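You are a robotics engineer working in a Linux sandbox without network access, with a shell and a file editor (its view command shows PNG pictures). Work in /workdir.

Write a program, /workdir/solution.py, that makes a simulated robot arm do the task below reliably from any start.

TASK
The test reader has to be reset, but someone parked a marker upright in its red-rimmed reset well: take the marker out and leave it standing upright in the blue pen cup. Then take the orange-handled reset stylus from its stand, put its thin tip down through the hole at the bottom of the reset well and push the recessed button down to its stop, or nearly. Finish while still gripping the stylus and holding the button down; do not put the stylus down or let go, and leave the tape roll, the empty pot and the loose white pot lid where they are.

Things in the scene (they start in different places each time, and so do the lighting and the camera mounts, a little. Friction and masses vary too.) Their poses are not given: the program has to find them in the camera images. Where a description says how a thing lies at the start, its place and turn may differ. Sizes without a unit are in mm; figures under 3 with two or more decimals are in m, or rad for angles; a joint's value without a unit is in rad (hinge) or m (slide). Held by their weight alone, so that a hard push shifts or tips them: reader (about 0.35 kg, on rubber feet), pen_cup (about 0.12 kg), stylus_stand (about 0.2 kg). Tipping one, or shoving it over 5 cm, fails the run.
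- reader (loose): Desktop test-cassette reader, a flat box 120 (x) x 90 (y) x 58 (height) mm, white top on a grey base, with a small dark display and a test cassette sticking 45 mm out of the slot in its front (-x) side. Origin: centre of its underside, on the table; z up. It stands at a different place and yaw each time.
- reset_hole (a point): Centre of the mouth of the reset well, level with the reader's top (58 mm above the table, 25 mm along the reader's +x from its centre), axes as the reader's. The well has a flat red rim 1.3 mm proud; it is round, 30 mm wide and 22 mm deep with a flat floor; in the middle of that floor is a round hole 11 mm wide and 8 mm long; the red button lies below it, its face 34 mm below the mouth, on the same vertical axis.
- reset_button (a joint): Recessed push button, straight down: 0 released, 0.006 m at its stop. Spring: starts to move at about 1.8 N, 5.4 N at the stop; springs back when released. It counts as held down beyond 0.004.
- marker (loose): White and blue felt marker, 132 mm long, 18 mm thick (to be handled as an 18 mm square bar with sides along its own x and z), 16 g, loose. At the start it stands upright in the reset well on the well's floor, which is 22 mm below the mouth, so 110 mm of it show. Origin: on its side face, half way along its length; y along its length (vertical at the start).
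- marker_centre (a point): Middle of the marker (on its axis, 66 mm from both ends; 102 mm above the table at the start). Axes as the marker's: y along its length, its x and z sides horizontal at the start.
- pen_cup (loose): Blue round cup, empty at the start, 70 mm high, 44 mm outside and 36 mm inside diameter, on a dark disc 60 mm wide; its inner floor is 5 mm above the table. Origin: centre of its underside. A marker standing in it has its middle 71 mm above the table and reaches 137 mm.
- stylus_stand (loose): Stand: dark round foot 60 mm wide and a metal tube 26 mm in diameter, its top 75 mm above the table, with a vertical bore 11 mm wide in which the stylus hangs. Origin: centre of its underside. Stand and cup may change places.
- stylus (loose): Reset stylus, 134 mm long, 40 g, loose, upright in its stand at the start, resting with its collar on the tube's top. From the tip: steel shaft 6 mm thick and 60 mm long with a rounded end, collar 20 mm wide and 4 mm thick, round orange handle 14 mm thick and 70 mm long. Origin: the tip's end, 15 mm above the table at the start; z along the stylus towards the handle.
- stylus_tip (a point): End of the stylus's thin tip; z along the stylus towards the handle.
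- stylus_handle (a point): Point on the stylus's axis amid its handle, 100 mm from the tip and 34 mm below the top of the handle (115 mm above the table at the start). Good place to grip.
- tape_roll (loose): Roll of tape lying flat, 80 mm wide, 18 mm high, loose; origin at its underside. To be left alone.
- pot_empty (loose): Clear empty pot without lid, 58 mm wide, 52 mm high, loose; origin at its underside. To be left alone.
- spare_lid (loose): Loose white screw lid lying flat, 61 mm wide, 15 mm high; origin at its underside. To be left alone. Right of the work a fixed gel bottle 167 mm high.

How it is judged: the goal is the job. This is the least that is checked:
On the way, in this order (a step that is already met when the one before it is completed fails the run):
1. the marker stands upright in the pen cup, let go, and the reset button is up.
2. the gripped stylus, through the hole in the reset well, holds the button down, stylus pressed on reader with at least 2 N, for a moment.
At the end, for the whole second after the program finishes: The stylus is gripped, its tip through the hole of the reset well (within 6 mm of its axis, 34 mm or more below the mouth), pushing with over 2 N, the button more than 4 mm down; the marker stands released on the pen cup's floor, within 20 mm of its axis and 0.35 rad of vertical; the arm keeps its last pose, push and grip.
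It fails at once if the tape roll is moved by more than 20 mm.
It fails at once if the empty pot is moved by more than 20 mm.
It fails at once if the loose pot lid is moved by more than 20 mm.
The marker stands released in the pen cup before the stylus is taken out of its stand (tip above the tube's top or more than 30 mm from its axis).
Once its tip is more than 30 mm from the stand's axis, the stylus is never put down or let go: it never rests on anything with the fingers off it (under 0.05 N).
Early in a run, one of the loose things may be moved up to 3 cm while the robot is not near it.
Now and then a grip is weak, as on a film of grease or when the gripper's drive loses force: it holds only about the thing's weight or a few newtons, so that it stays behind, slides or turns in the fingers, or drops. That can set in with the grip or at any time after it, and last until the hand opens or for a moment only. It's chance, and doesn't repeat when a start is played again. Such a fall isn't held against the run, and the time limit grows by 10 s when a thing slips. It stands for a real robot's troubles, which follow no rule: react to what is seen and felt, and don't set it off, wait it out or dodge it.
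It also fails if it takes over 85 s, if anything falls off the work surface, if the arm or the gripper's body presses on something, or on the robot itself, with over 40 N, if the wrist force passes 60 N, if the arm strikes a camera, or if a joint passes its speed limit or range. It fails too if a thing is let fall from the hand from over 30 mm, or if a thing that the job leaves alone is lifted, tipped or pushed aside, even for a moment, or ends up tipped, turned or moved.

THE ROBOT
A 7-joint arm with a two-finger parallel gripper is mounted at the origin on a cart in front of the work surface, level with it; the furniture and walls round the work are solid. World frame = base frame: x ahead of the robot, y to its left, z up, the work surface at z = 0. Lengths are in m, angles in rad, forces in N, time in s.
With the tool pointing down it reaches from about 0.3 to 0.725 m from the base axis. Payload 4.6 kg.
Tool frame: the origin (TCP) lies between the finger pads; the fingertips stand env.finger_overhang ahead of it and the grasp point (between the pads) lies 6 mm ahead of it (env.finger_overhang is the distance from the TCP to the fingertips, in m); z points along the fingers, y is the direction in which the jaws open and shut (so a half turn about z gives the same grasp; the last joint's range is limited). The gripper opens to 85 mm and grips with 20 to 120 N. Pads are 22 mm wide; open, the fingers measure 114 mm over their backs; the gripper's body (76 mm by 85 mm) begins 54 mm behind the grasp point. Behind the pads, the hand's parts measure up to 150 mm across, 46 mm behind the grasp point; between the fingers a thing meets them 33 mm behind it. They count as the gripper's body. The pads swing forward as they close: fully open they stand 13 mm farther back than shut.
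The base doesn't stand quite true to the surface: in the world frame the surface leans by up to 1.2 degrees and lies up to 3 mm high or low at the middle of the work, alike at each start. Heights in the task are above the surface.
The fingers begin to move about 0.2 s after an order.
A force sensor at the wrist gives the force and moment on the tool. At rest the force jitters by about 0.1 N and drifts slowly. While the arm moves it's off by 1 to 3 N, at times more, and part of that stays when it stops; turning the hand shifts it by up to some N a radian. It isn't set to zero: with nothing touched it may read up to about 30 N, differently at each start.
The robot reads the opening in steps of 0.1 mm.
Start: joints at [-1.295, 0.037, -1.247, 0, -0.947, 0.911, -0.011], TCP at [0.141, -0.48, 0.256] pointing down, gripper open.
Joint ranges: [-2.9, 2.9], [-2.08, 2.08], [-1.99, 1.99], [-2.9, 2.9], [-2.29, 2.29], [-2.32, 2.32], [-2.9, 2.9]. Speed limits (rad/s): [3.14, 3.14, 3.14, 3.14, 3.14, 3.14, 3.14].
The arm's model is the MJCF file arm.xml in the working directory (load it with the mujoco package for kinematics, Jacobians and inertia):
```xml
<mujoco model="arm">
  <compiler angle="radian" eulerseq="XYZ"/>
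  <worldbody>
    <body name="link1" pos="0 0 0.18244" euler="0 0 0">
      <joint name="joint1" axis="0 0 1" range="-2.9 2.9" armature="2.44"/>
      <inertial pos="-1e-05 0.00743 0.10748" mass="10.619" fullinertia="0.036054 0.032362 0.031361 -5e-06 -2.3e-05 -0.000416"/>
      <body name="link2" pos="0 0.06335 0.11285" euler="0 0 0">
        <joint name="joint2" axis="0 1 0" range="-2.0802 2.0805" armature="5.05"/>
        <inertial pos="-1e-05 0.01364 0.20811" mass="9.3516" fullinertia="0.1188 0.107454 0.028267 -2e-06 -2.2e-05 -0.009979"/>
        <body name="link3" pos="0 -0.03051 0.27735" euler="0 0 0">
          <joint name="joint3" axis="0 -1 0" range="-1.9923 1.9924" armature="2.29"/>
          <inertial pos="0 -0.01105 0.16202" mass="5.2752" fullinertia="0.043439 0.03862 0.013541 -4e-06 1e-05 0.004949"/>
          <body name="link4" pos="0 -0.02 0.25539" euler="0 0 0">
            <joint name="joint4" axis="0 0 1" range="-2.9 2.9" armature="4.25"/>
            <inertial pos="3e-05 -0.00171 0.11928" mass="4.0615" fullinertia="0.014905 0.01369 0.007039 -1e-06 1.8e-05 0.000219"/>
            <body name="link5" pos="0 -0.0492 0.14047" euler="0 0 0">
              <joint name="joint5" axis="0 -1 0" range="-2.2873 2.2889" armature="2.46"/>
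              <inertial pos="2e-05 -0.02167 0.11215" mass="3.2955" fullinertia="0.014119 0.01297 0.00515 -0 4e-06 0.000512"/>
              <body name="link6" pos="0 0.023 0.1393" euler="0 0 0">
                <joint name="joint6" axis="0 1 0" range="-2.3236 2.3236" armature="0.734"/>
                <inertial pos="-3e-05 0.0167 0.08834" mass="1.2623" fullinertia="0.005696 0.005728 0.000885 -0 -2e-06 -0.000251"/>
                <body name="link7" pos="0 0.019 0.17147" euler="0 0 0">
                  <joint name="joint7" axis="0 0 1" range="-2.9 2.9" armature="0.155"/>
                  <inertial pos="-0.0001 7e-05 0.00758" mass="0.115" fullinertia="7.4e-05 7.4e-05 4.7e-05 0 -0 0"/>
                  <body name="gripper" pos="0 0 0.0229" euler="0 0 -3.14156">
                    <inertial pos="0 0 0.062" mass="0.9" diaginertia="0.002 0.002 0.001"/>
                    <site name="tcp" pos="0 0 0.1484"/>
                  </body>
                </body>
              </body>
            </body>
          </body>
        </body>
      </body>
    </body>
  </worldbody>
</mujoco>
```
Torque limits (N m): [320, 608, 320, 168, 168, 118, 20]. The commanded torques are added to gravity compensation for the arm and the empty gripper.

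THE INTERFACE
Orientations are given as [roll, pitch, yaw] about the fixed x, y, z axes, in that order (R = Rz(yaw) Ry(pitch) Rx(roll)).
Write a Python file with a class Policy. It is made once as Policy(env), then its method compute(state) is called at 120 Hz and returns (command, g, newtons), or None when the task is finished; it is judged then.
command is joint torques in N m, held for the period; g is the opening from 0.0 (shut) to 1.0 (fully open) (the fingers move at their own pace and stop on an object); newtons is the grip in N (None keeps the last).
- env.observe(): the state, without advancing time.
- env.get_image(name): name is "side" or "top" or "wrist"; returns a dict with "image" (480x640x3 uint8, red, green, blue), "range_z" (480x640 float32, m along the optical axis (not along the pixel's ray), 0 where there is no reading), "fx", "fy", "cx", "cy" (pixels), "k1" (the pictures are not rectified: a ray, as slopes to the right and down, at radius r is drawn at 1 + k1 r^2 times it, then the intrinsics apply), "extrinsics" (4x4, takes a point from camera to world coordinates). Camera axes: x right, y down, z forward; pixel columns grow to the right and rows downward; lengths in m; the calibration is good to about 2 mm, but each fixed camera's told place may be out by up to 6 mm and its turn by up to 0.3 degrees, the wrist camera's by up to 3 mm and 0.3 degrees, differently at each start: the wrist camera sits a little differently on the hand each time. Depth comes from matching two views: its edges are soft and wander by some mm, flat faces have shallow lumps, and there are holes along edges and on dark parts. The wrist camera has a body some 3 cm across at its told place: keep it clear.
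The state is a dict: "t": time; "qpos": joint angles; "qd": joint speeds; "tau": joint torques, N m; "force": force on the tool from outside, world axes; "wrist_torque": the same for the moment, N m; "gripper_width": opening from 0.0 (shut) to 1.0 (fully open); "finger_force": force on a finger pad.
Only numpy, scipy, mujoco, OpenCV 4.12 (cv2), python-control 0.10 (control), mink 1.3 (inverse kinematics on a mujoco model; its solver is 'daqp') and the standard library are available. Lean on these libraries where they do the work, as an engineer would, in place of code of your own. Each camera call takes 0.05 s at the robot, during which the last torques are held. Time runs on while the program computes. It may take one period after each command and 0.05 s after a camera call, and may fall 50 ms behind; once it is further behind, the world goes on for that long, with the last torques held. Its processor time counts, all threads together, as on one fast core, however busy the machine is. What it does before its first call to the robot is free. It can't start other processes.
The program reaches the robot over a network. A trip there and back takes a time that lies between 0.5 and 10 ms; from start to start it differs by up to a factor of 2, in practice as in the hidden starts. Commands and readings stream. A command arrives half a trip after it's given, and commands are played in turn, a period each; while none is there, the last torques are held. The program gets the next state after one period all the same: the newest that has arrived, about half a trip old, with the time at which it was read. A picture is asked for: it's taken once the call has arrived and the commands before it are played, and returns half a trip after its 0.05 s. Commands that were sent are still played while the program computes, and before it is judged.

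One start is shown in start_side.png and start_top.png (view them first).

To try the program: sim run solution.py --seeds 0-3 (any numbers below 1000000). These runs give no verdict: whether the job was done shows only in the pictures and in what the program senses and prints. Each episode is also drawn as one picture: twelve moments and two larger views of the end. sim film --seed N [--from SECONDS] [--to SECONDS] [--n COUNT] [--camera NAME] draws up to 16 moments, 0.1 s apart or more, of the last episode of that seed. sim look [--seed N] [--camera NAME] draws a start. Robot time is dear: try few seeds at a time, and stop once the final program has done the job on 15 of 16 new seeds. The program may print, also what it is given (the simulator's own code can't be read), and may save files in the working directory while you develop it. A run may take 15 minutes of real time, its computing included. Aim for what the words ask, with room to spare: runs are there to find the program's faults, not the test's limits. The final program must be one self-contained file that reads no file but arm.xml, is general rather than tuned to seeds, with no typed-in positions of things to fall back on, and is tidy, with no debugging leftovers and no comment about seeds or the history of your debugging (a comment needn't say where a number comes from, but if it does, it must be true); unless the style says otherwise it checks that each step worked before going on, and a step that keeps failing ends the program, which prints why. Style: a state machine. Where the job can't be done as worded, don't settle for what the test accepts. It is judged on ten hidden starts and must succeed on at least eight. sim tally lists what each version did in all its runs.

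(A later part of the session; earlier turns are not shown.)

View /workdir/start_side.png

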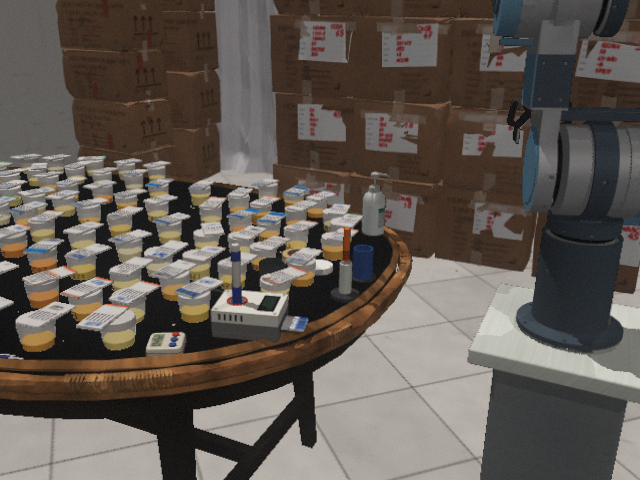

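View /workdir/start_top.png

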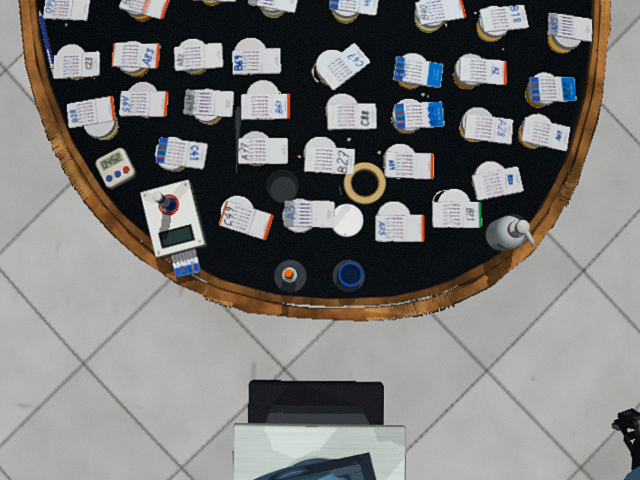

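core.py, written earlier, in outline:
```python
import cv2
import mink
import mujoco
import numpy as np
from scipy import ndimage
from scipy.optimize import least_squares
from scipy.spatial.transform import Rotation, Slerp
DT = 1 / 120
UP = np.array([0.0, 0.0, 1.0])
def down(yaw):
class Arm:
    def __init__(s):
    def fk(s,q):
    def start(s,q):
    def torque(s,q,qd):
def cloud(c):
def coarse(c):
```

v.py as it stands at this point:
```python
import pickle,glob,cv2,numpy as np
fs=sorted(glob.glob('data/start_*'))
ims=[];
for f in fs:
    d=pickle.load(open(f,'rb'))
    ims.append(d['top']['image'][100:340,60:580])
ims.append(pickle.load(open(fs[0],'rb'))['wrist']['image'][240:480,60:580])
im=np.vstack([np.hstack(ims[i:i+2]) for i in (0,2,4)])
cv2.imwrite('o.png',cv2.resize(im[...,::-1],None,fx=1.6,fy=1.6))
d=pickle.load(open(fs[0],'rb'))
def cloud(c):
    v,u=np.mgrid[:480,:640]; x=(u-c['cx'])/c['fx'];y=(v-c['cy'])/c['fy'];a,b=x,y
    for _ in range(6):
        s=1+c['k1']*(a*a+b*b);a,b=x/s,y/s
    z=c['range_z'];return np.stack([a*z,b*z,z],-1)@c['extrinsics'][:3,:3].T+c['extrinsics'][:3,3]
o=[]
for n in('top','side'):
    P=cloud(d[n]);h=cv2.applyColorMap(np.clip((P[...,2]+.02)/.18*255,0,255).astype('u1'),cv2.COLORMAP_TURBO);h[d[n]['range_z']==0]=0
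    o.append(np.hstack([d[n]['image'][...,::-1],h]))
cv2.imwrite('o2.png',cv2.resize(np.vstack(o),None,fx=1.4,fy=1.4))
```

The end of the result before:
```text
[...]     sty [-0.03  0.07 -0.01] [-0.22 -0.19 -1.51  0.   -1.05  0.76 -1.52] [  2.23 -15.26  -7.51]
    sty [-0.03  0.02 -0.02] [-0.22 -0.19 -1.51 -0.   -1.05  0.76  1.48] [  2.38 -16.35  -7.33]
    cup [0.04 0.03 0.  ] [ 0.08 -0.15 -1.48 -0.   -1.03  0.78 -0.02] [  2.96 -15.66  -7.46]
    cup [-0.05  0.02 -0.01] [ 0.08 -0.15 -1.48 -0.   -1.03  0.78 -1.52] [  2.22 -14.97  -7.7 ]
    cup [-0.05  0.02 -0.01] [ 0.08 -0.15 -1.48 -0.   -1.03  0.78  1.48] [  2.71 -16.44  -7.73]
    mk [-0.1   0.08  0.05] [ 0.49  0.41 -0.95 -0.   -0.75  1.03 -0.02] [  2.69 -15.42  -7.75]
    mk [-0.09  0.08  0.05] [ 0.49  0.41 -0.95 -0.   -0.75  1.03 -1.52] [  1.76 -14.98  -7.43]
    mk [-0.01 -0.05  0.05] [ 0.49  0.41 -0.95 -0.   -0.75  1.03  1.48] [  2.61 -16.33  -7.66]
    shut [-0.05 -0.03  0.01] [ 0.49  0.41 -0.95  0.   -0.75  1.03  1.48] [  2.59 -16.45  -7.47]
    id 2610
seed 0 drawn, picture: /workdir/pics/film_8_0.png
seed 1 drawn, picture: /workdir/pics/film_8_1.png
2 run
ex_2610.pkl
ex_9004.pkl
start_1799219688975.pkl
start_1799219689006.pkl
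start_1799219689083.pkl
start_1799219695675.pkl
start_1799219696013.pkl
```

```bash
cd /workdir; cat > v.py <<'E'
import pickle,cv2,numpy as np
from core import *
sh,log=pickle.load(open('data/ex_9004.pkl','rb'))
def hm(c):
    P=cloud(c);h=cv2.applyColorMap(np.clip((np.nan_to_num(P[...,2])+.02)/.2*255,0,255).astype('u1'),cv2.COLORMAP_TURBO);h[c['range_z']==0]=0;return h
cv2.imwrite('o.png',np.vstack([np.hstack([c['image'][...,::-1] for c in sh[i:i+3]]) for i in(2,5,8)]))
cv2.imwrite('o2.png',np.vstack([np.hstack([hm(sh[i]) for i in(2,5,8)]),np.hstack([sh[-1]['image'][...,::-1],hm(sh[-1]),hm(sh[9])])]))
for c in sh[1:5]:
    p,R=c['tcp'];E=c['extrinsics'];print(R.T@(E[:3,3]-p),(R.T@E[:3,:3]).round(4).ravel())
L=np.array(log); print(abs(L[:,25:28]).max(0), abs(L[:,1:8]).max(0))
try:
    import matplotlib; print('mpl')
except Exception as e: print(e)
for r in L[::25][:40]: print(r[0].round(2),(r[25:28]*1000).round(1),r[8:15].round(2),r[15:22].round(1))
print(L[-190::8,[0,28,29]])
E
python v.py
```

View /workdir/o.png

View /workdir/o2.png

```text
[ 0.07543421  0.00354534 -0.11731548] [ 2.000e-04 -9.556e-01 -2.945e-01  1.000e+00  0.000e+00  7.000e-04
 -6.000e-04 -2.945e-01  9.556e-01]
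[ 0.07543238  0.00354497 -0.11731502] [ 2.000e-04 -9.556e-01 -2.945e-01  1.000e+00  0.000e+00  7.000e-04
 -6.000e-04 -2.945e-01  9.556e-01]
[ 0.07542664  0.0035473  -0.11731382] [ 2.000e-04 -9.556e-01 -2.945e-01  1.000e+00 -0.000e+00  6.000e-04
 -6.000e-04 -2.945e-01  9.556e-01]
[ 0.07543807  0.00355018 -0.11731708] [ 2.000e-04 -9.556e-01 -2.945e-01  1.000e+00  0.000e+00  7.000e-04
 -6.000e-04 -2.945e-01  9.556e-01]
[0.00295681 0.0028472  0.00187666] [1.41655798e-03 3.01490253e-03 4.61628587e-03 9.68970125e-05
 2.25774135e-03 6.08858313e-03 3.80903980e-02]
mpl
0.0 [0. 0. 0.] [ 0.  0.  0.  0.  0.  0. -0.] [ 0.4  0.2  0.2  0.  -0.1 -0.1 -0. ]
0.34 [ 0.  0. -0.] [ 0.  0.  0.  0.  0.  0. -0.] [ 0.2 -0.  -0.1  0.1  0.  -0.  -0. ]
0.6 [-0.6 -0.6 -0.1] [ 0.06 -0.03 -0.02  0.   -0.02 -0.   -0.01] [  8.5 -10.3  -1.4   0.6  -2.4   0.   -0.1]
0.81 [-1.7 -1.2  0.3] [ 0.35 -0.14 -0.08  0.   -0.08 -0.01 -0.05] [ 11.7 -10.1  -4.    1.4  -2.7  -1.3  -0.3]
1.02 [-2.6 -1.4 -0.2] [ 0.67 -0.16 -0.04  0.   -0.09  0.02 -0.05] [10.2 -3.8 -2.7  1.2 -1.8 -0.8 -0.2]
1.23 [-2.3 -2.7 -1.8] [ 0.83  0.01  0.12 -0.   -0.01  0.11 -0.04] [ 5.4  1.1  8.   0.6 -0.5  2.1 -0.2]
1.43 [-2.8 -1.1 -0.8] [ 0.7   0.18  0.26 -0.    0.08  0.16 -0.05] [ 0.1  9.6  4.5  0.   2.6  1.6 -0.2]
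1.64 [-1.4 -0.6 -0.3] [ 0.39  0.17  0.21 -0.    0.09  0.13 -0.05] [-2.9  2.3  2.6 -0.3  1.2  1.3 -0.2]
1.85 [-0.3  0.  -0. ] [ 0.08  0.04  0.05 -0.    0.02  0.03 -0.01] [-1.7  1.7  2.9 -0.4  0.8  1.2 -0.2]
2.06 [-0.   0.1  0.1] [ 0.01 -0.   -0.01  0.   -0.   -0.01  0.  ] [ 3.9  4.6  2.5 -0.1  1.7  1.1 -0.2]
2.27 [-1.   0.2  1.5] [ 0.08 -0.01 -0.09  0.    0.   -0.08  0.02] [ 5.6 -1.1 -7.1  0.4  1.7 -2.3  0.1]
2.48 [-0.8 -0.3  0.8] [ 0.17 -0.01 -0.17  0.    0.01 -0.15  0.04] [ 5.  -3.8 -5.7  0.1  2.  -1.7  0.2]
2.68 [-0.7 -0.7  0.8] [ 0.22  0.01 -0.2  -0.    0.03 -0.18  0.06] [ 4.4 -1.4 -5.   0.2  2.1 -1.6  0.2]
2.89 [-0.7 -0.6  1.3] [ 0.2   0.03 -0.16 -0.    0.04 -0.15  0.05] [ 2.8  6.4 -3.5 -0.3  2.  -1.4  0.2]
3.1 [-0.4 -0.3  0.6] [ 0.13  0.03 -0.09 -0.    0.03 -0.09  0.03] [ 1.5  3.5 -2.7 -0.6  1.8 -1.2  0.2]
3.31 [-0.1 -0.   0.2] [ 0.04  0.01 -0.03 -0.    0.01 -0.03  0.01] [ 1.1  4.1 -3.1 -0.8  1.7 -1.3  0.2]
3.52 [0.  0.1 0. ] [ 0.  0.  0.  0. -0. -0.  0.] [ 2.8  5.2 -4.2 -0.6  2.  -1.4  0.2]
3.72 [ 0.   0.1 -0. ] [-0.  0.  0.  0. -0. -0. -0.] [ 3.1  4.4 -4.  -0.6  1.9 -1.4  0.2]
3.99 [ 0.   0.1 -0. ] [ 0.    0.    0.   -0.   -0.   -0.   -0.31] [ 2.5  4.6 -3.9 -0.9  1.8 -1.4 -1. ]
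4.2 [ 0.   0.1 -0. ] [ 0.    0.    0.   -0.   -0.   -0.   -1.32] [ 2.1  5.  -3.9 -0.9  1.9 -1.5 -1.1]
4.41 [ 0.   0.1 -0. ] [ 0.    0.    0.   -0.   -0.   -0.   -2.07] [ 2.2  4.8 -3.7 -1.   1.9 -1.5 -0.7]
4.62 [ 0.   0.1 -0. ] [-0.    0.    0.    0.   -0.   -0.   -2.04] [ 1.9  4.8 -3.8 -1.5  1.9 -1.4 -0.1]
4.82 [ 0.   0.1 -0. ] [-0.   -0.    0.    0.   -0.   -0.   -1.24] [ 1.8  4.6 -3.6 -1.2  1.8 -1.4  0.4]
5.03 [ 0.   0.1 -0. ] [-0.   -0.    0.    0.   -0.   -0.   -0.25] [ 2.   4.2 -3.3 -0.7  1.9 -1.4  0.3]
5.24 [ 0.   0.1 -0. ] [-0.  0.  0. -0. -0. -0. -0.] [ 1.4  4.3 -3.4 -1.8  1.7 -1.5 -0.2]
5.45 [ 0.   0.1 -0. ] [-0.  0.  0.  0. -0. -0. -0.] [ 1.7  3.9 -3.3 -1.6  1.8 -1.4 -0.1]
5.71 [ 0.   0.1 -0. ] [-0.   -0.   -0.    0.   -0.   -0.    1.45] [ 1.5  4.4 -3.3 -1.6  2.  -1.4  2.1]
5.92 [ 0.   0.1 -0. ] [-0.  -0.  -0.   0.  -0.  -0.   2.4] [ 1.1  3.7 -2.9 -1.8  2.  -1.4  0.4]
6.12 [ 0.   0.1 -0. ] [-0.  -0.  -0.   0.  -0.  -0.   2.4] [ 1.   3.9 -2.8 -2.   1.9 -1.4  0.5]
6.33 [ 0.  0. -0.] [ 0.    0.    0.   -0.   -0.    0.    0.32] [ 1.   3.2 -2.6 -2.1  1.7 -1.4 -5.4]
6.54 [ 0.  0. -0.] [-0.   -0.   -0.    0.   -0.   -0.    0.28] [ 0.6  2.5 -2.4 -1.9  1.8 -1.4  1. ]
6.75 [ 0.  0. -0.] [-0.   -0.   -0.    0.   -0.   -0.    1.28] [ 0.9  1.9 -2.1 -1.6  1.6 -1.4  1.1]
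6.96 [-0.  0. -0.] [-0.   -0.   -0.    0.   -0.   -0.    2.05] [ 0.4  3.4 -2.8 -1.7  1.4 -1.3  0.8]
7.17 [-0.  0. -0.] [ 0.    0.    0.   -0.    0.    0.    2.05] [ 0.3  2.3 -2.1 -1.4  1.5 -1.4  0.1]
7.38 [-0.  0. -0.] [ 0.    0.    0.   -0.    0.    0.    1.28] [ 0.4  2.7 -2.3 -1.2  1.6 -1.3 -0.4]
7.58 [ 0.  0. -0.] [ 0.    0.    0.   -0.   -0.   -0.    0.28] [-0.2  1.8 -1.8 -1.7  1.8 -1.4 -0.3]
7.79 [ 0.  0. -0.] [ 0.  0.  0.  0. -0. -0.  0.] [-0.7  2.1 -2.  -1.3  1.5 -1.3  0.2]
8.0 [-0.  0. -0.] [-0.  0.  0.  0. -0. -0.  0.] [ 0.1  1.5 -1.6 -1.2  1.5 -1.3  0.1]
8.26 [ 0.7 -1.7  0.2] [ 0.11 -0.09 -0.08 -0.   -0.04 -0.04 -0.38] [  9.  -12.4  -6.5  -0.2  -3.9  -1.6  -0.8]
8.47 [ 0.4 -2.3  0.1] [ 0.36 -0.25 -0.23 -0.   -0.12 -0.1  -1.18] [  9.8 -10.1  -5.9  -0.   -2.9  -1.5  -0.9]
[[2.01083000e+01 9.99718970e-01 0.00000000e+00]
 [2.01750000e+01 9.99718970e-01 0.00000000e+00]
 [2.02917000e+01 9.99718970e-01 0.00000000e+00]
 [2.03583000e+01 9.99718970e-01 0.00000000e+00]
 [2.04250000e+01 9.99718970e-01 0.00000000e+00]
 [2.04917000e+01 9.21779859e-01 0.00000000e+00]
 [2.05583000e+01 8.16861827e-01 0.00000000e+00]
 [2.06250000e+01 7.05948478e-01 0.00000000e+00]
 [2.06917000e+01 5.89039813e-01 0.00000000e+00]
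 [2.07583000e+01 4.69133489e-01 0.00000000e+00]
 [2.08250000e+01 3.46229508e-01 0.00000000e+00]
 [2.08917000e+01 2.20327869e-01 0.00000000e+00]
 [2.09583000e+01 9.89227166e-02 0.00000000e+00]
 [2.10250000e+01 4.49648712e-03 0.00000000e+00]
 [2.10917000e+01 0.00000000e+00 0.00000000e+00]
 [2.11583000e+01 0.00000000e+00 0.00000000e+00]
 [2.12250000e+01 0.00000000e+00 0.00000000e+00]
 [2.12917000e+01 0.00000000e+00 0.00000000e+00]
 [2.13583000e+01 0.00000000e+00 0.00000000e+00]
 [2.14250000e+01 0.00000000e+00 0.00000000e+00]
 [2.14917000e+01 0.00000000e+00 0.00000000e+00]
 [2.15583000e+01 0.00000000e+00 0.00000000e+00]
 [2.16250000e+01 0.00000000e+00 0.00000000e+00]
 [2.16917000e+01 0.00000000e+00 0.00000000e+00]]
```

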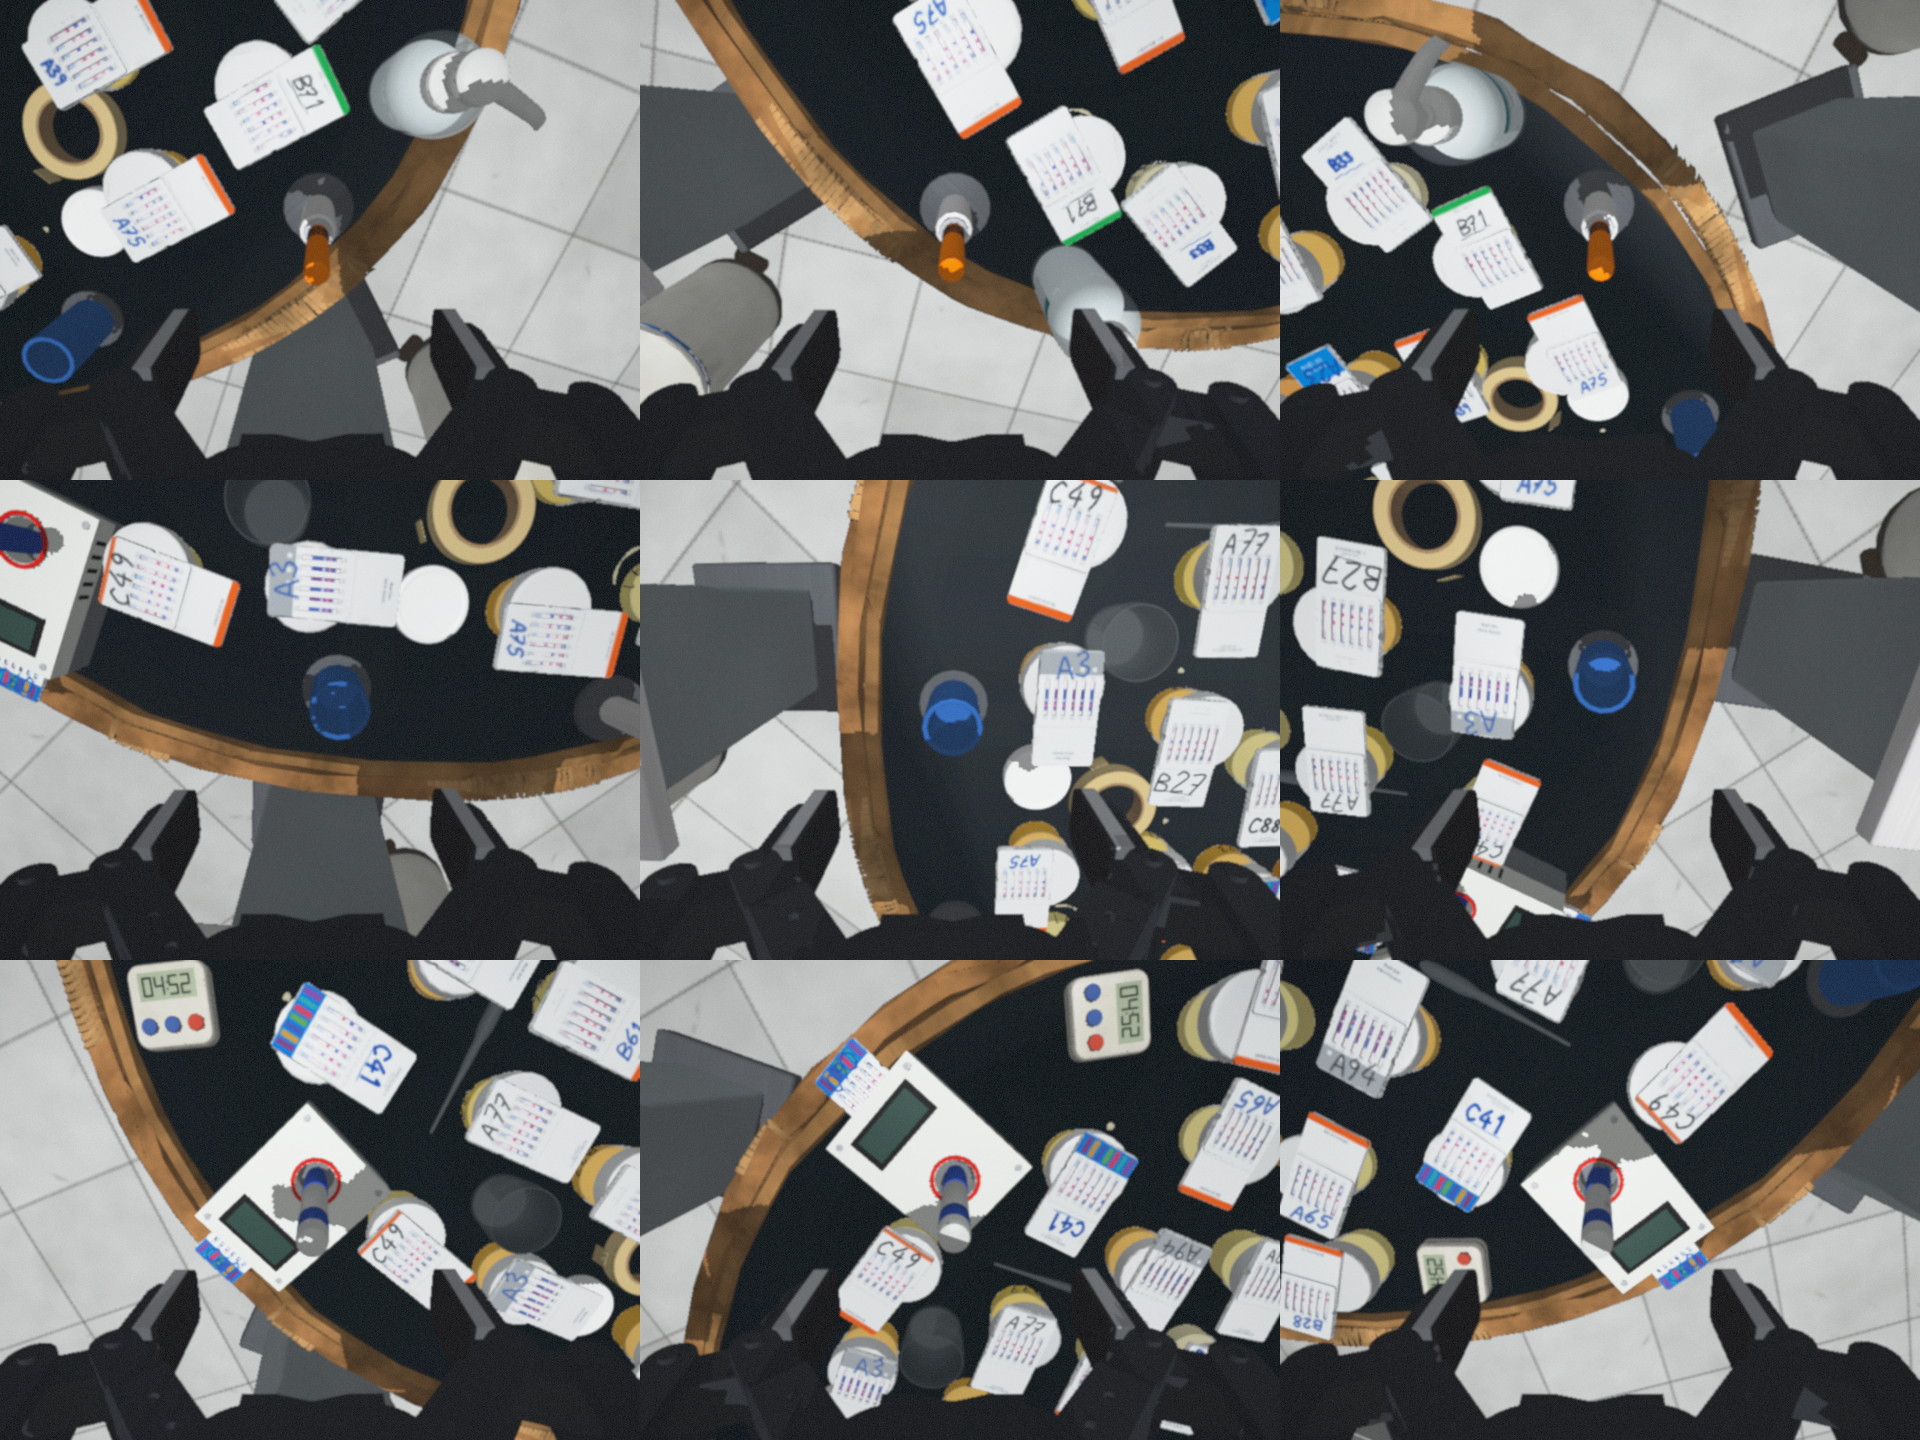

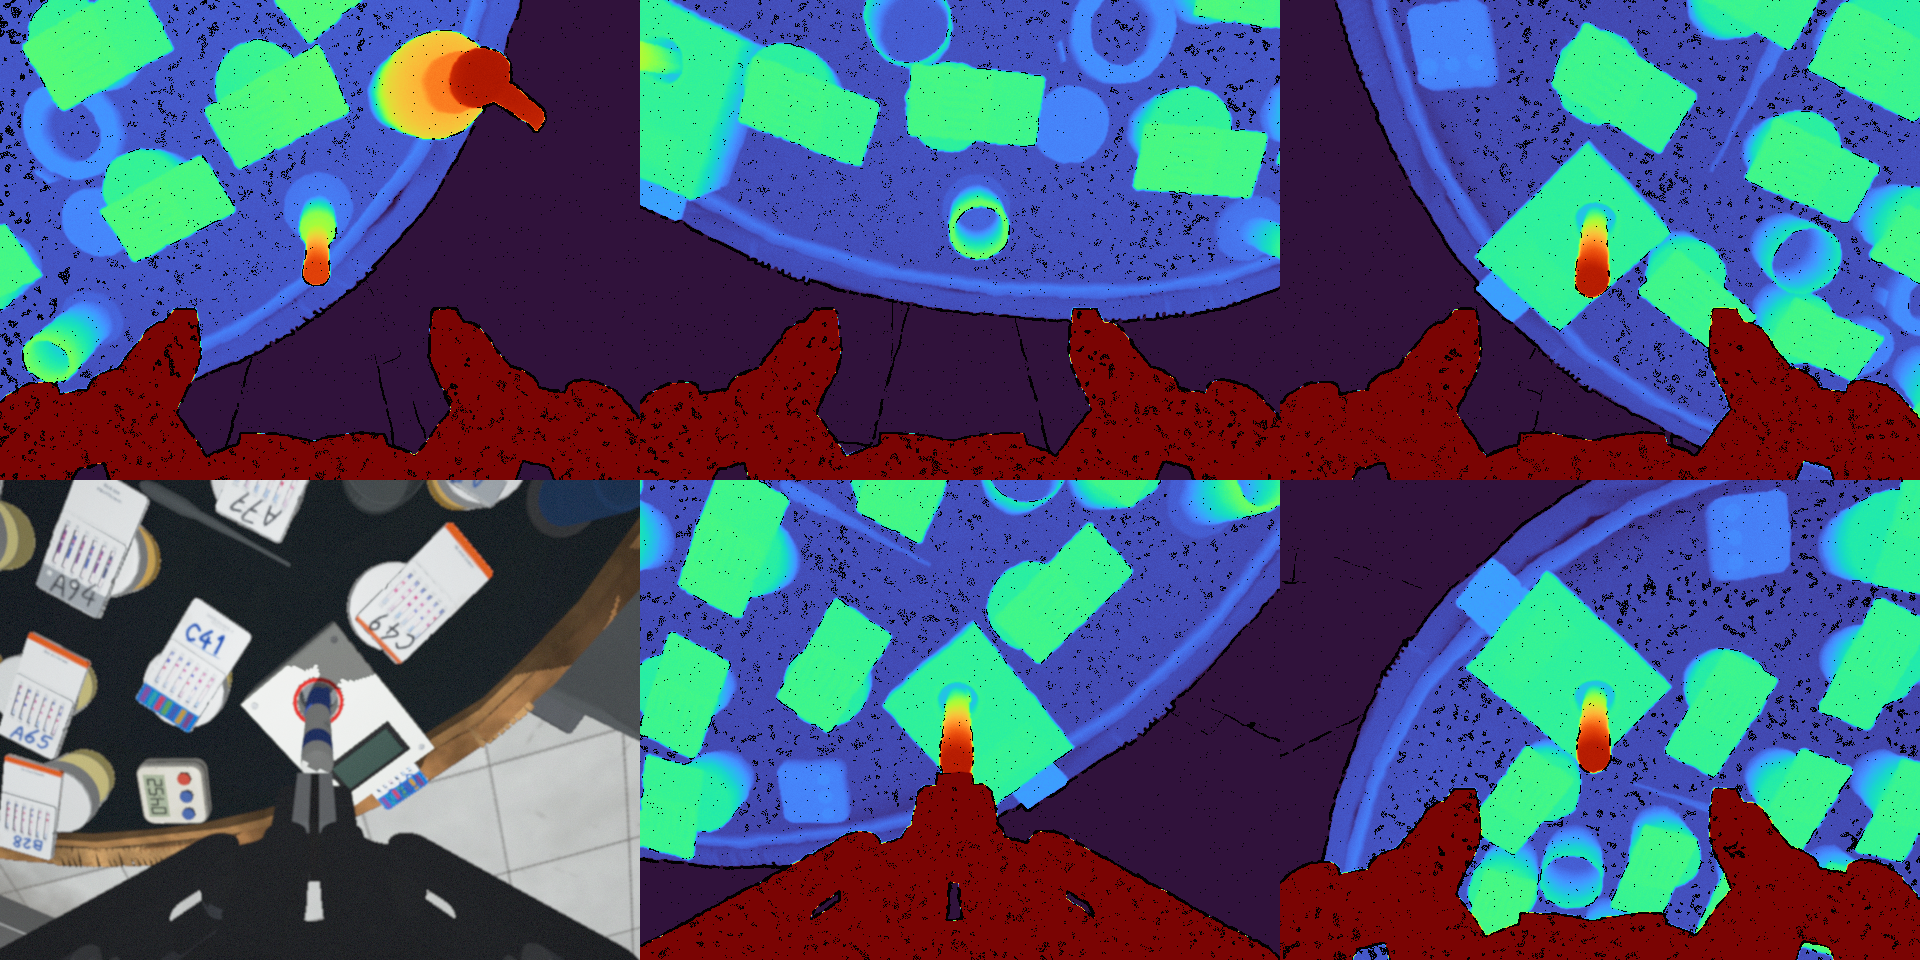

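```bash
cd /workdir; cat > v.py <<'E'
import pickle,cv2,numpy as np
from core import *
np.set_printoptions(suppress=True,precision=2,linewidth=160)
def rays(c):
    v,u=np.mgrid[:480,:640]; x=(u-c['cx'])/c['fx'];y=(v-c['cy'])/c['fy'];a,b=x,y
    for _ in range(4):
        s=1+c['k1']*(a*a+b*b);a,b=x/s,y/s
    return np.stack([a,b,a*0+1],-1)@c['extrinsics'][:3,:3].T
def circ(p,r=None):
    f=least_squares(lambda x:np.hypot(*(p[:,:2]-x[:2]).T)-(r or x[2]),[*p[:,:2].mean(0),.01],loss='soft_l1',f_scale=5e-4);return f.x
def plane(Q):
    A=np.c_[Q[:,:2]-[.5,0],np.ones(len(Q))];k=np.ones(len(Q),bool)
    for t in(.006,.003,.002,.002):
        w=np.linalg.lstsq(A[k],Q[k,2],rcond=None)[0];k=abs(A@w-Q[:,2])<t
    return w,(A@w-Q[:,2])[k].std()
crops=[]
for f in('9004','2610'):
  sh,log=pickle.load(open(f'data/ex_{f}.pkl','rb')); mk,cup,sty=coarse(sh[0])
  P=cloud(sh[0]);m=(abs(P[...,2])<.015)&(sh[0]['image'].max(2)<70)&(P[...,0]>.42);w,sd=plane(P[m]);print('top plane',w*1000,sd*1000)
  for c in sh[2:11]:
    P=cloud(c);p,R=c['tcp'];H,S,V=cv2.cvtColor(c['image'],cv2.COLOR_RGB2HSV).astype(int).transpose(2,0,1)
    m=(abs(P[...,2])<.015)&(V<70);w,sd=plane(P[m]);h=P[...,2]-((P[...,0]-.5)*w[0]+P[...,1]*w[1]+w[2])
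    near=np.hypot(P[...,0]-p[0],P[...,1]-p[1])<.04
    s='%s plane %s %.2f '%(c['tag'],w*1000,sd*1000)
    if c['tag']!='cup':
        m=near&(h>.1)&(h<.19);t=np.percentile(h[m],85);top=m&(h>t-.002);s+=' top %s h %.1f'%(P[top].mean(0)*1000,np.median(h[top])*1000)
        s+=' side %s %s'%(circ(P[m&(h<t-.006)],.007 if c['tag']=='sty' else .009)[:2]*1000, circ(P[m&(h<t-.006)])[2]*1000)
    else:
        m=near&(h>.066)&(h<.08);s+=' %s %.1f'%(circ(P[m])*1000,np.median(h[m])*1000)
    if c['tag']=='mk':
        red=((H<6)|(H>172))&(S>130)&near;z=np.median(P[near&(abs(h-.058)<.004)&(S<60)][:,2])+.0013;d=rays(c)[red];o=c['extrinsics'][:3,3];Q=o+d*((z-o[2])/d[:,2:]);s+=' rim %s z %.1f'%(circ(Q)*1000,z*1000)
    print(s)
  c=sh[1];p,R=c['tcp'];T=(cloud(c)-p)@R
  for sg in(-1,1):
    m=(T[...,2]<.03)&(T[...,2]>-.015)&(sg*T[...,1]>0);Q=T[m];print(np.percentile(Q,[1,10,50,90,99],axis=0).T*1000)
  crops.append(np.hstack([sh[1]['image'][290:400,130:500],sh[8]['image'][190:300,260:380],sh[2]['image'][190:300,260:380]]))
cv2.imwrite('o.png',cv2.resize(np.vstack(crops)[...,::-1],None,fx=3,fy=3,interpolation=cv2.INTER_NEAREST))
E
python v.py
```

View /workdir/o.png

```text
top plane [-0.15 -7.66 -2.2 ] 1.1307447594323645
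sty plane [ 4.46 -4.68 -1.35] 0.76  top [ 453.23 -229.16  149.14] h 149.7 side [ 452.43 -228.83] 8.00508016077563
sty plane [-0.49 -6.74 -2.15] 0.76  top [ 455.04 -229.55  149.11] h 149.7 side [ 454.19 -230.78] 7.986191590203536
sty plane [ 5.78 -9.3  -2.31] 0.73  top [ 453.35 -227.59  149.05] h 149.6 side [ 454.15 -226.79] 7.941413280249827
cup plane [ 3.02 -4.12 -2.37] 0.76  [450.86  14.98  19.39] 69.8
cup plane [-1.5  -7.98 -2.41] 0.75  [451.75  15.39  19.55] 69.7
cup plane [ 5.95 -7.01 -2.12] 0.76  [450.47  16.05  19.69] 69.9
mk plane [-0.14 -6.18 -2.74] 0.77  top [550.58 239.22 164.69] h 169.0 side [548.5  238.45] 9.51335676874872 rim [549.33 237.85  17.1 ] z 56.1
mk plane [ -1.83 -10.7   -1.56] 0.77  top [551.6  240.85 164.73] h 169.0 side [551.92 238.24] 8.895908982790429 rim [551.66 238.52  17.11] z 56.1
mk plane [ 4.44 -7.05 -2.71] 0.77  top [548.95 240.1  164.73] h 169.0 side [548.1  241.74] 8.826602973212358 rim [548.52 240.13  17.05] z 56.2
[[-27.47  -9.15   4.86   9.54  10.09]
 [-75.88 -52.33 -41.5  -40.75 -40.38]
 [-14.84 -13.29  -5.74   6.45  22.5 ]]
[[-29.89  -9.01   4.69   9.67  10.22]
 [ 43.92  44.21  44.86  55.82  94.43]
 [-14.75 -12.82  -4.62   6.67  21.23]]
top plane [-2.14 -4.4  -2.42] 1.1314637618262546
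sty plane [ 3.75 -7.01 -1.77] 0.76  top [425.82 -98.14 147.99] h 149.4 side [424.89 -98.1 ] 8.25669238233708
sty plane [ 2.36 -8.71 -2.08] 0.75  top [424.02 -98.77 147.92] h 149.3 side [ 423.6  -100.57] 7.300635221020173
sty plane [ 3.58 -7.56 -1.78] 0.75  top [426.75 -99.97 147.98] h 149.3 side [427.18 -98.78] 8.10833643144358
cup plane [ 2.74 -7.15 -1.92] 0.76  [464.67  25.72  19.38] 69.7
cup plane [ 1.48 -8.42 -1.93] 0.76  [462.83  24.57  19.34] 69.6
cup plane [ 2.97 -7.37 -1.89] 0.76  [466.29  24.16  19.38] 69.6
mk plane [ 0.41 -9.19 -1.67] 0.76  top [545.96 294.58 164.12] h 168.5 side [544.36 293.04] 8.791925501704949 rim [545.15 292.57  17.18] z 55.9
mk plane [  1.16 -10.38  -1.4 ] 0.76  top [544.92 292.68 164.12] h 168.5 side [545.98 290.22] 9.288789355283756 rim [545.75 290.4   17.17] z 55.8
mk plane [ 1.16 -7.83 -2.03] 0.77  top [547.8  293.65 164.25] h 168.6 side [546.91 295.04] 9.63433897376846 rim [547.33 293.37  17.15] z 56.0
[[-29.78  -8.78   4.77  10.11  10.55]
 [-82.06 -55.01 -44.27 -43.72 -43.41]
 [-14.78 -13.08  -4.94   6.46  23.64]]
[[-26.72  -8.01   5.79  10.28  10.79]
 [ 40.9   41.2   41.81  52.59  77.97]
 [-14.8  -13.04  -4.89   6.18  23.35]]
```

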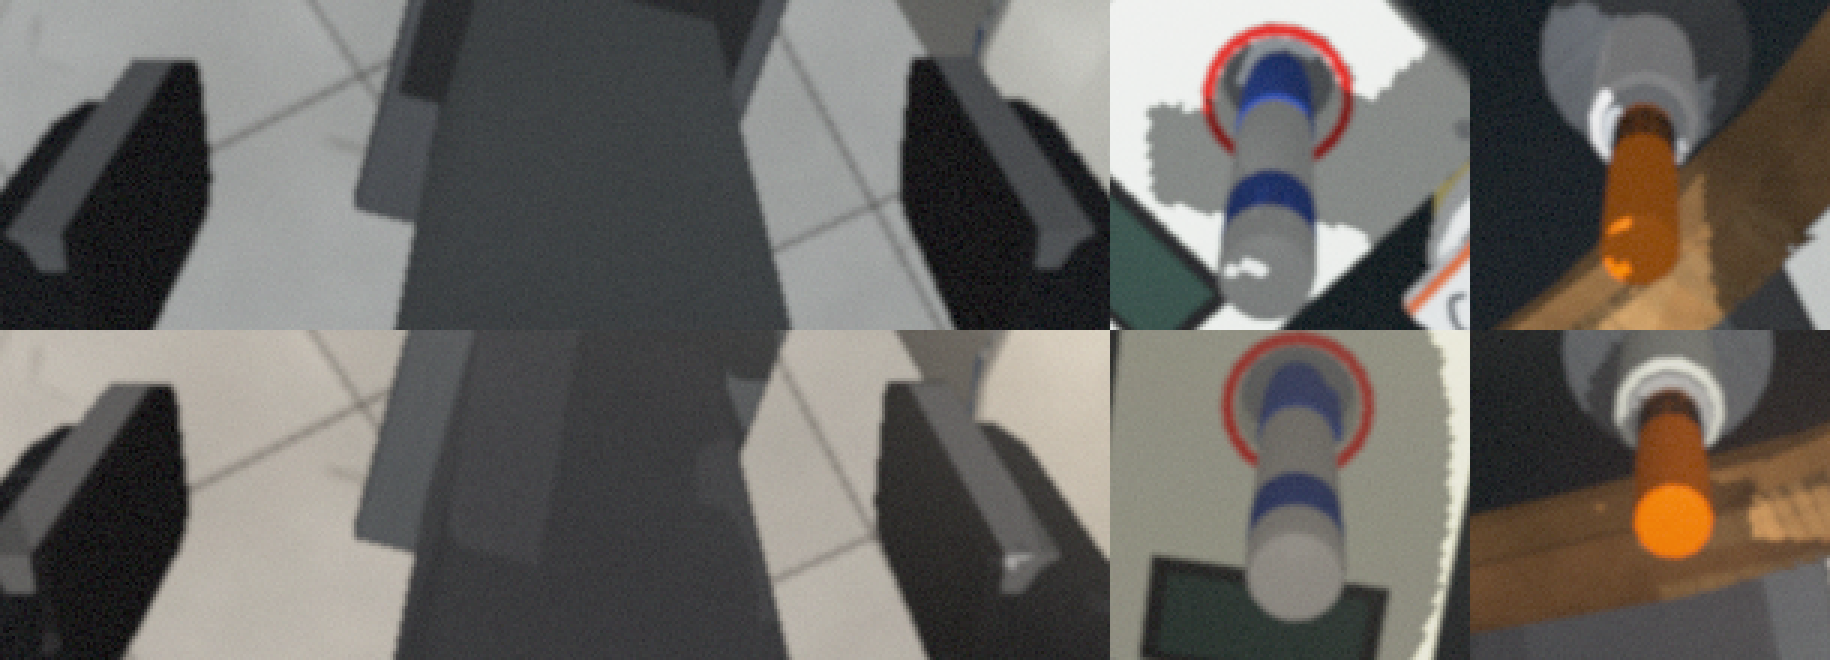

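```bash
cd /workdir; cat > ex2_body.py <<'E'
def circ(p,r):
    return least_squares(lambda x:np.hypot(*(p[:,:2]-x).T)-r,p[:,:2].mean(0),loss='soft_l1',f_scale=5e-4).x
class Policy(Policy):
    def look(s,tag):
        yield from s.shot(tag)
        c=s.shots[-1]; p,R=c['tcp']; P=cloud(c)-R@s.off; s.P=P; s.hsv=cv2.cvtColor(c['image'],cv2.COLOR_RGB2HSV).astype(int).transpose(2,0,1)
        s.o=c['extrinsics'][:3,3]-R@s.off
        s.near=np.hypot(P[...,0]-p[0],P[...,1]-p[1])<.04
    def top(s):
        z=s.P[...,2]; m=s.near&(z>.1)&(z<.19); t=np.percentile(z[m],85); return s.P[m&(z>t-.002)].mean(0)
    def run(s):
        s.arm.start(s.st['qpos']); s.f0=s.st['force'][0]
        top=s.env.get_image('top'); top['tag']='top'; s.shots.append(top)
        mk,cup,sty=coarse(top)
        P=cloud(top); m=(np.hypot(P[...,0]-mk[0],P[...,1]-mk[1])<.11)&(abs(P[...,2]-.056)<.008)
        yield from s.shot('start')
        c=s.shots[-1];p,R=c['tcp'];T=(cloud(c)-p)@R; m=(T[...,2]<.005)&(T[...,2]>-.012)&(abs(T[...,0])<.006)
        s.off=np.array([0,(np.median(T[m&(T[...,1]>0)&(T[...,1]<.05)][:,1])+np.median(T[m&(T[...,1]<0)&(T[...,1]>-.05)][:,1]))/2,0]); print(s.off)
        yield from s.move([.4,-.3,.3],down(-.6),1.5)
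        yield from s.move([*cup[:2],.23],down(0),1.3); yield from s.look('cup')
        z=s.P[...,2]; cup=circ(s.P[s.near&(z>.064)&(z<.08)],.0195)
        yield from s.move([*mk[:2],.22],down(.3),1.3); yield from s.look('mk')
        mk=s.top(); z=s.P[...,2]; H,S,V=s.hsv
        l,_=ndimage.label(ndimage.binary_opening(abs(z-(mk[2]-.11))<.003,iterations=3)); k=np.bincount(l[s.near&(l>0)]).argmax()
        r=cv2.minAreaRect((s.P[l==k][:,:2]*1000).astype('f4')); yaw=(np.radians(r[2])+np.pi/4)%(np.pi/2)-np.pi/4; print(r,yaw)
        yield from s.move([*mk[:2],mk[2]-.026+.006],down(yaw),1.2); s.g=0
        for i in range(4): yield from s.wait(.35); print(s.st['gripper_width']*85,s.st['finger_force'])
        yield from s.shot('g')
        yield from s.move([*mk[:2],mk[2]+.035],down(yaw),1); yield from s.shot('lift'); print(s.st['gripper_width']*85,s.st['finger_force'])
        yield from s.move([*cup,mk[2]+.035],down(0),2); yield from s.shot('over')
        yield from s.move([*cup,.137-.02],down(0),2); yield from s.shot('in'); s.g=.6; yield from s.wait(.7)
        yield from s.move([*cup,.23],down(0),1); yield from s.shot('out'); s.g=1
        yield from s.move([*sty[:2],.21],down(-.3),1.2); yield from s.look('sty'); sty=s.top(); s.g=.6;yield from s.wait(.3)
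        yield from s.move([*sty[:2],sty[2]-.03+.006],down(-.3),1.2); s.g=0
        for i in range(3): yield from s.wait(.35); print(s.st['gripper_width']*85,s.st['finger_force'])
        yield from s.shot('g')
        yield from s.move([*sty[:2],.28],down(-.3),1.5); yield from s.shot('lift')
        yield from s.move([*mk[:2],.28],down(.3),2); 
        yield from s.move([*mk[:2],.19],down(.3),1); yield from s.look('well')
        z=s.P[...,2]; H,S,V=s.hsv; w=circ(s.P[((H<6)|(H>172))&(S>130)&s.near&(z>.05)&(z<.065)],.0171); print(w,mk)
        yield from s.move([*w,.17],down(.3),.7); yield from s.shot('mouth'); f0=s.st['force'].copy(); i=0
        while s.st['force'][2]-f0[2]<9 and s.arm.p[2]>.105:
            s.arm.p[2]-=DT*(.015 if s.arm.p[2]>.135 else .005); i+=1
            if i%15==0: print((s.arm.fk(s.st['qpos'])[0][2]*1000).round(1),(s.st['force']-f0).round(1))
            yield
        yield from s.shot('end'); print(s.st['force']-f0)
E
cat core.py explore_body.py ex2_body.py > explore.py; rm data/ex_*; sim run explore.py --seeds 0-2
```

```text
seed 0: stopped at 13.96 s: the force at the wrist passed 60 N (13.96 s, 0.06 s of it while the program computed)
  peaks (forces smoothed over 0.04 s; joint_speed as a share of its limit): {'wrist_N': 60.04, 'joint_speed': 0.34}
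  printed:
    start [-0.  0.  0.] [-1.3   0.04 -1.25  0.   -0.95  0.91 -0.01] [  8.87  17.3  -29.08]
    [0.         0.00176149 0.        ]
    cup [-0.26  0.12 -0.38] [ 0.06 -0.11 -1.43  0.   -1.01  0.81  0.06] [  7.45  16.82 -29.05]
    mk [-0.12  0.13  0.01] [ 0.4   0.36 -1.01  0.   -0.78  1.    0.1 ] [  7.48  16.5  -29.25]
    ((525.047607421875, 249.322021484375), (89.35650634765625, 120.9449691772461), 68.05577850341797) -0.38299891690227406
    65.99344262295082 0.0
    16.94426229508197 43.84201526641846
    16.94426229508197 43.48718583583832
    16.94426229508197 43.488078117370605
    g [ 0.1   0.1  -0.03] [ 0.4   0.36 -1.15 -0.   -0.76  0.87  0.79] [  7.42  18.07 -23.9 ]
    lift [-0.06 -0.    0.01] [ 0.4   0.35 -1.05 -0.   -0.78  0.96  0.79] [  8.    17.26 -29.32]
    16.94426229508197 45.778985023498535
    over [-0.02 -0.04 -0.04] [ 0.02 -0.12 -1.5  -0.   -1.01  0.75  0.02] [  7.85  17.15 -29.46]
seed 1: ran (35.84 s)
  peaks (forces smoothed over 0.04 s; joint_speed as a share of its limit): {'wrist_N': 12.75, 'joint_speed': 0.35}
  printed:
    start [ 0.01  0.   -0.  ] [-1.3   0.04 -1.25  0.   -0.95  0.91 -0.01] [  2.58 -16.43  -7.38]
    [ 0.         -0.00125111  0.        ]
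    cup [-0.27  0.15 -0.32] [ 0.08 -0.15 -1.46  0.   -1.03  0.79  0.08] [  2.92 -15.32  -7.52]
    mk [-0.2   0.16  0.  ] [ 0.49  0.41 -0.95  0.   -0.75  1.03  0.19] [  2.96 -15.29  -7.21]
    ((522.0968017578125, 283.03924560546875), (122.23171997070312, 89.40531921386719), 21.20092010498047) 0.37002586028417106
    65.99344262295082 0.0
    16.94426229508197 44.67409372329712
    16.94426229508197 44.60879981517792
    16.94426229508197 44.59863603115082
    g [ 0.09 -0.02 -0.01] [ 0.48  0.43 -1.08 -0.   -0.73  0.91  0.11] [  2.43 -15.68  -4.53]
    lift [-0.02 -0.03  0.01] [ 0.48  0.42 -0.98  0.   -0.74  1.    0.11] [  2.9  -15.47  -7.6 ]
    16.94426229508197 44.28909659385681
    over [ 0.   -0.02 -0.04] [ 0.04 -0.07 -1.47  0.   -0.99  0.76  0.04] [  3.25 -15.69  -7.58]
    in [ 0.01 -0.02 -0.01] [ 0.04 -0.04 -1.62  0.   -0.94  0.63  0.04] [  3.09 -15.27  -8.11]
    out [-0.16 -0.02  0.23] [ 0.04 -0.07 -1.4   0.   -1.    0.82  0.04] [  2.65 -15.58  -7.57]
    sty [-0.02 -0.04 -0.01] [-0.22 -0.19 -1.53  0.   -1.05  0.75  0.08] [  3.08 -15.51  -7.42]
    30.321311475409832 0.0
    12.867447306791568 39.86568868160248
    12.867447306791568 39.86563503742218
    g [ 0.09 -0.02 -0.01] [-0.24 -0.14 -1.68  0.   -0.99  0.61  0.06] [  2.86 -14.58  -0.47]
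    lift [-0.11 -0.04 -0.01] [-0.24 -0.15 -1.35 -0.   -1.05  0.89  0.06] [  3.09 -15.77  -7.81]
    well [-0.03  0.1   0.04] [ 0.48  0.42 -1.    0.   -0.74  0.99  0.18] [  3.1  -15.13  -7.85]
    [0.54579944 0.29170938] [0.54651379 0.29332128 0.16421603]
    mouth [0.03 0.05 0.01] [ 0.48  0.42 -1.04  0.   -0.73  0.95  0.18] [  2.98 -15.36  -7.71]
    168.5 [-0.1 -0.1  0. ]
    166.7 [-0.   0.  -0.1]
    164.9 [-0.   0.4 -0.5]
    163.0 [-0.1  0.3  0.1]
    161.0 [0.1 0.1 0.1]
    159.0 [-0.4  0.3  0.3]
    157.1 [-0.1  0.2 -0.2]
    155.2 [ 0.3  0.2 -0. ]
    153.2 [ 0.2  0.5 -0.3]
    151.4 [ 0.4 -0.2 -0. ]
    149.5 [ 0.1 -0.2 -0. ]
    147.6 [-0.  -0.1  0.1]
    145.8 [-0.1  0.  -0.5]
    143.9 [-0.   0.3 -0.3]
    142.0 [-0.1  0.4 -0.3]
    140.2 [0.4 0.3 0.1]
    138.2 [-0.1  0.4 -0.3]
    136.4 [-0.6 -0.1 -0.1]
    134.7 [0.8 0.4 0.6]
    134.2 [0.2 0.3 0.2]
    133.5 [ 0.2  0.2 -0.1]
    132.9 [-0.2 -0.1 -0.1]
    132.3 [ 0.1  0.2 -0.2]
    131.6 [-0.1 -0.   0.3]
    131.0 [-0.4  0.2 -0.3]
    130.4 [-0.3  0.4 -0.3]
    129.9 [0.1 0.4 1.4]
    129.3 [0.3 0.3 1.3]
    128.6 [0.  0.5 1.4]
    127.9 [0.2 0.3 1.5]
    127.3 [0.2 0.2 1.4]
    126.6 [0.1 0.2 1.3]
    126.0 [-0.   0.5  1.5]
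    125.4 [-0.4  0.1  1.4]
    124.8 [-0.5 -0.1  1.7]
    124.1 [-0.3 -0.1  1.5]
    123.5 [-0.5 -0.   1.8]
    122.9 [-0.5  0.2  1.7]
    122.3 [-0.5  0.4  1.4]
    121.6 [-0.4  0.3  1.5]
    121.0 [-0.5  0.1  1.5]
    120.4 [-0.5  0.1  1.7]
    119.8 [-0.5  0.3  1.7]
    119.1 [-0.3  0.1  1.7]
    118.5 [-0.5  0.1  2. ]
    117.9 [-0.3  0.2  1.7]
    117.3 [-0.5  0.1  2.4]
    116.7 [-0.6 -0.2  2.5]
    116.1 [-0.4 -0.2  2.9]
    115.4 [-0.2 -0.2  3.5]
    114.8 [-0.2 -0.2  3.4]
    114.2 [-0.5 -0.1  3.8]
    113.6 [-0.5 -0.1  4.1]
    113.0 [-0.2 -0.1  4.5]
    112.3 [-0.4 -0.4  4.7]
    111.8 [-0.3 -0.6  6.2]
    end [0.11 0.05 0.29] [ 0.48  0.44 -1.13  0.   -0.71  0.86  0.18] [  2.54 -16.01   2.57]
    [-0.61075629 -0.59876265 10.34953552]
    id 2610
seed 2: ran (33.67 s, 0.07 s of it while the program computed)
  peaks (forces smoothed over 0.04 s; joint_speed as a share of its limit): {'wrist_N': 11.68, 'joint_speed': 0.32}
  printed:
    start [-0. -0.  0.] [-1.3   0.04 -1.25  0.   -0.95  0.91 -0.01] [ -0.62  -6.36 -24.98]
    [0.         0.00102047 0.        ]
    cup [-0.12  0.09 -0.04] [-0.13 -0.13 -1.45  0.   -1.03  0.8  -0.13] [ -0.31  -6.46 -24.58]
    mk [-0.19  0.19 -0.  ] [ 0.41  0.33 -1.03  0.   -0.79  0.99  0.11] [ -0.63  -6.31 -24.99]
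    ((513.8328247070312, 249.19606018066406), (90.02430725097656, 121.385986328125), 71.10247802734375) -0.3298239788908255
    65.99344262295082 0.0
    16.94426229508197 44.90720093250275
    16.94426229508197 44.71574127674103
    16.94426229508197 44.715251326560974
    g [ 0.01  0.01 -0.07] [ 0.41  0.33 -1.19 -0.   -0.77  0.85  0.74] [ -1.77  -6.39 -18.8 ]
    lift [-0.04 -0.02  0.01] [ 0.41  0.32 -1.09 -0.   -0.79  0.94  0.74] [ -0.74  -6.68 -25.25]
    16.94426229508197 43.937546610832214
    over [-0.01 -0.02 -0.01] [-0.11 -0.11 -1.5  -0.   -1.01  0.75 -0.11] [ -0.76  -6.19 -25.21]
    in [ 0.01 -0.05 -0.01] [-0.11 -0.08 -1.65 -0.   -0.96  0.62 -0.11] [ -0.32  -6.25 -25.51]
    out [-0.17 -0.02  0.17] [-0.11 -0.11 -1.43 -0.   -1.02  0.81 -0.11] [ -0.67  -6.13 -24.48]
    sty [ 0.   -0.15  0.04] [-0.44  0.02 -1.36 -0.   -0.94  0.82 -0.14] [ -0.71  -6.22 -25.03]
    30.321311475409832 0.0
    12.867447306791568 39.894365072250366
    12.867447306791568 39.89444553852081
    g [ 0.11 -0.01  0.03] [-0.46  0.04 -1.53  0.   -0.91  0.67 -0.16] [ -1.27  -4.39 -15.56]
    lift [-0.08  0.   -0.  ] [-0.46  0.02 -1.21 -0.   -0.96  0.95 -0.16] [ -0.71  -6.23 -25.53]
    well [-0.08  0.07  0.22] [ 0.41  0.32 -1.1  -0.   -0.79  0.93  0.11] [ -0.71  -6.36 -25.41]
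    [0.53772173 0.24121734] [0.53855579 0.24310137 0.16296023]
    mouth [ 0.02  0.04 -0.24] [ 0.41  0.32 -1.15 -0.   -0.78  0.89  0.11] [ -1.06  -6.62 -25.34]
    168.3 [ 0.   0.4 -0.1]
    166.5 [-0.2  0.5 -0.2]
    164.8 [0.2 0.4 0. ]
    163.1 [0.2 0.3 0.1]
    161.0 [ 0.3  0.6 -0.1]
    159.0 [0.1 0.4 0.5]
    157.0 [ 0.5  0.7 -0. ]
    155.1 [0.3 0.5 0.2]
    153.3 [0.3 0.5 0.2]
    151.4 [0.3 0.5 0.4]
    149.5 [ 0.7  0.4 -0.1]
    147.6 [0.8 0.4 0.1]
    145.8 [0.4 0.5 0.3]
    143.9 [0.3 0.8 0. ]
    142.0 [ 0.2  0.6 -0.3]
    140.1 [ 0.3  0.2 -0. ]
    138.2 [0.2 0.2 0.2]
    136.4 [0.3 0.4 0.2]
    134.7 [1.  0.6 0.8]
    134.1 [0.1 0.3 0.2]
    133.5 [-0.2  0.5  0.1]
    132.9 [-0.4  0.2  0.1]
    132.3 [-0.3  0.1  0.2]
    131.6 [-0.   0.5  0.2]
    131.0 [-0.   0.5  0.1]
    130.4 [0.1 0.6 0.1]
    129.8 [-0.   0.5  0.1]
    129.1 [-0.1  0.3  0.2]
    128.7 [0.2 0.3 1.9]
    128.0 [-0.1  0.2  2.1]
    127.4 [ 0.2 -0.   2.7]
    126.8 [0.1 0.2 2.9]
    126.1 [0.3 0.3 3.1]
    125.5 [0.2 0.3 3.5]
    124.8 [0.4 0.3 3.7]
    124.2 [0.1 0.4 4.2]
    123.6 [0.3 0.3 4.6]
    123.0 [0.2 0.6 5.6]
    end [0.14 0.01 0.28] [ 0.41  0.34 -1.22 -0.   -0.76  0.82  0.11] [ -1.15  -6.23 -15.48]
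    [-0.14099527  0.38876455  9.64089107]
    id 672
seed 0 drawn, picture: /workdir/pics/film_11_0.png
seed 1 drawn, picture: /workdir/pics/film_11_1.png
seed 2 drawn, picture: /workdir/pics/film_11_2.png
3 run
```

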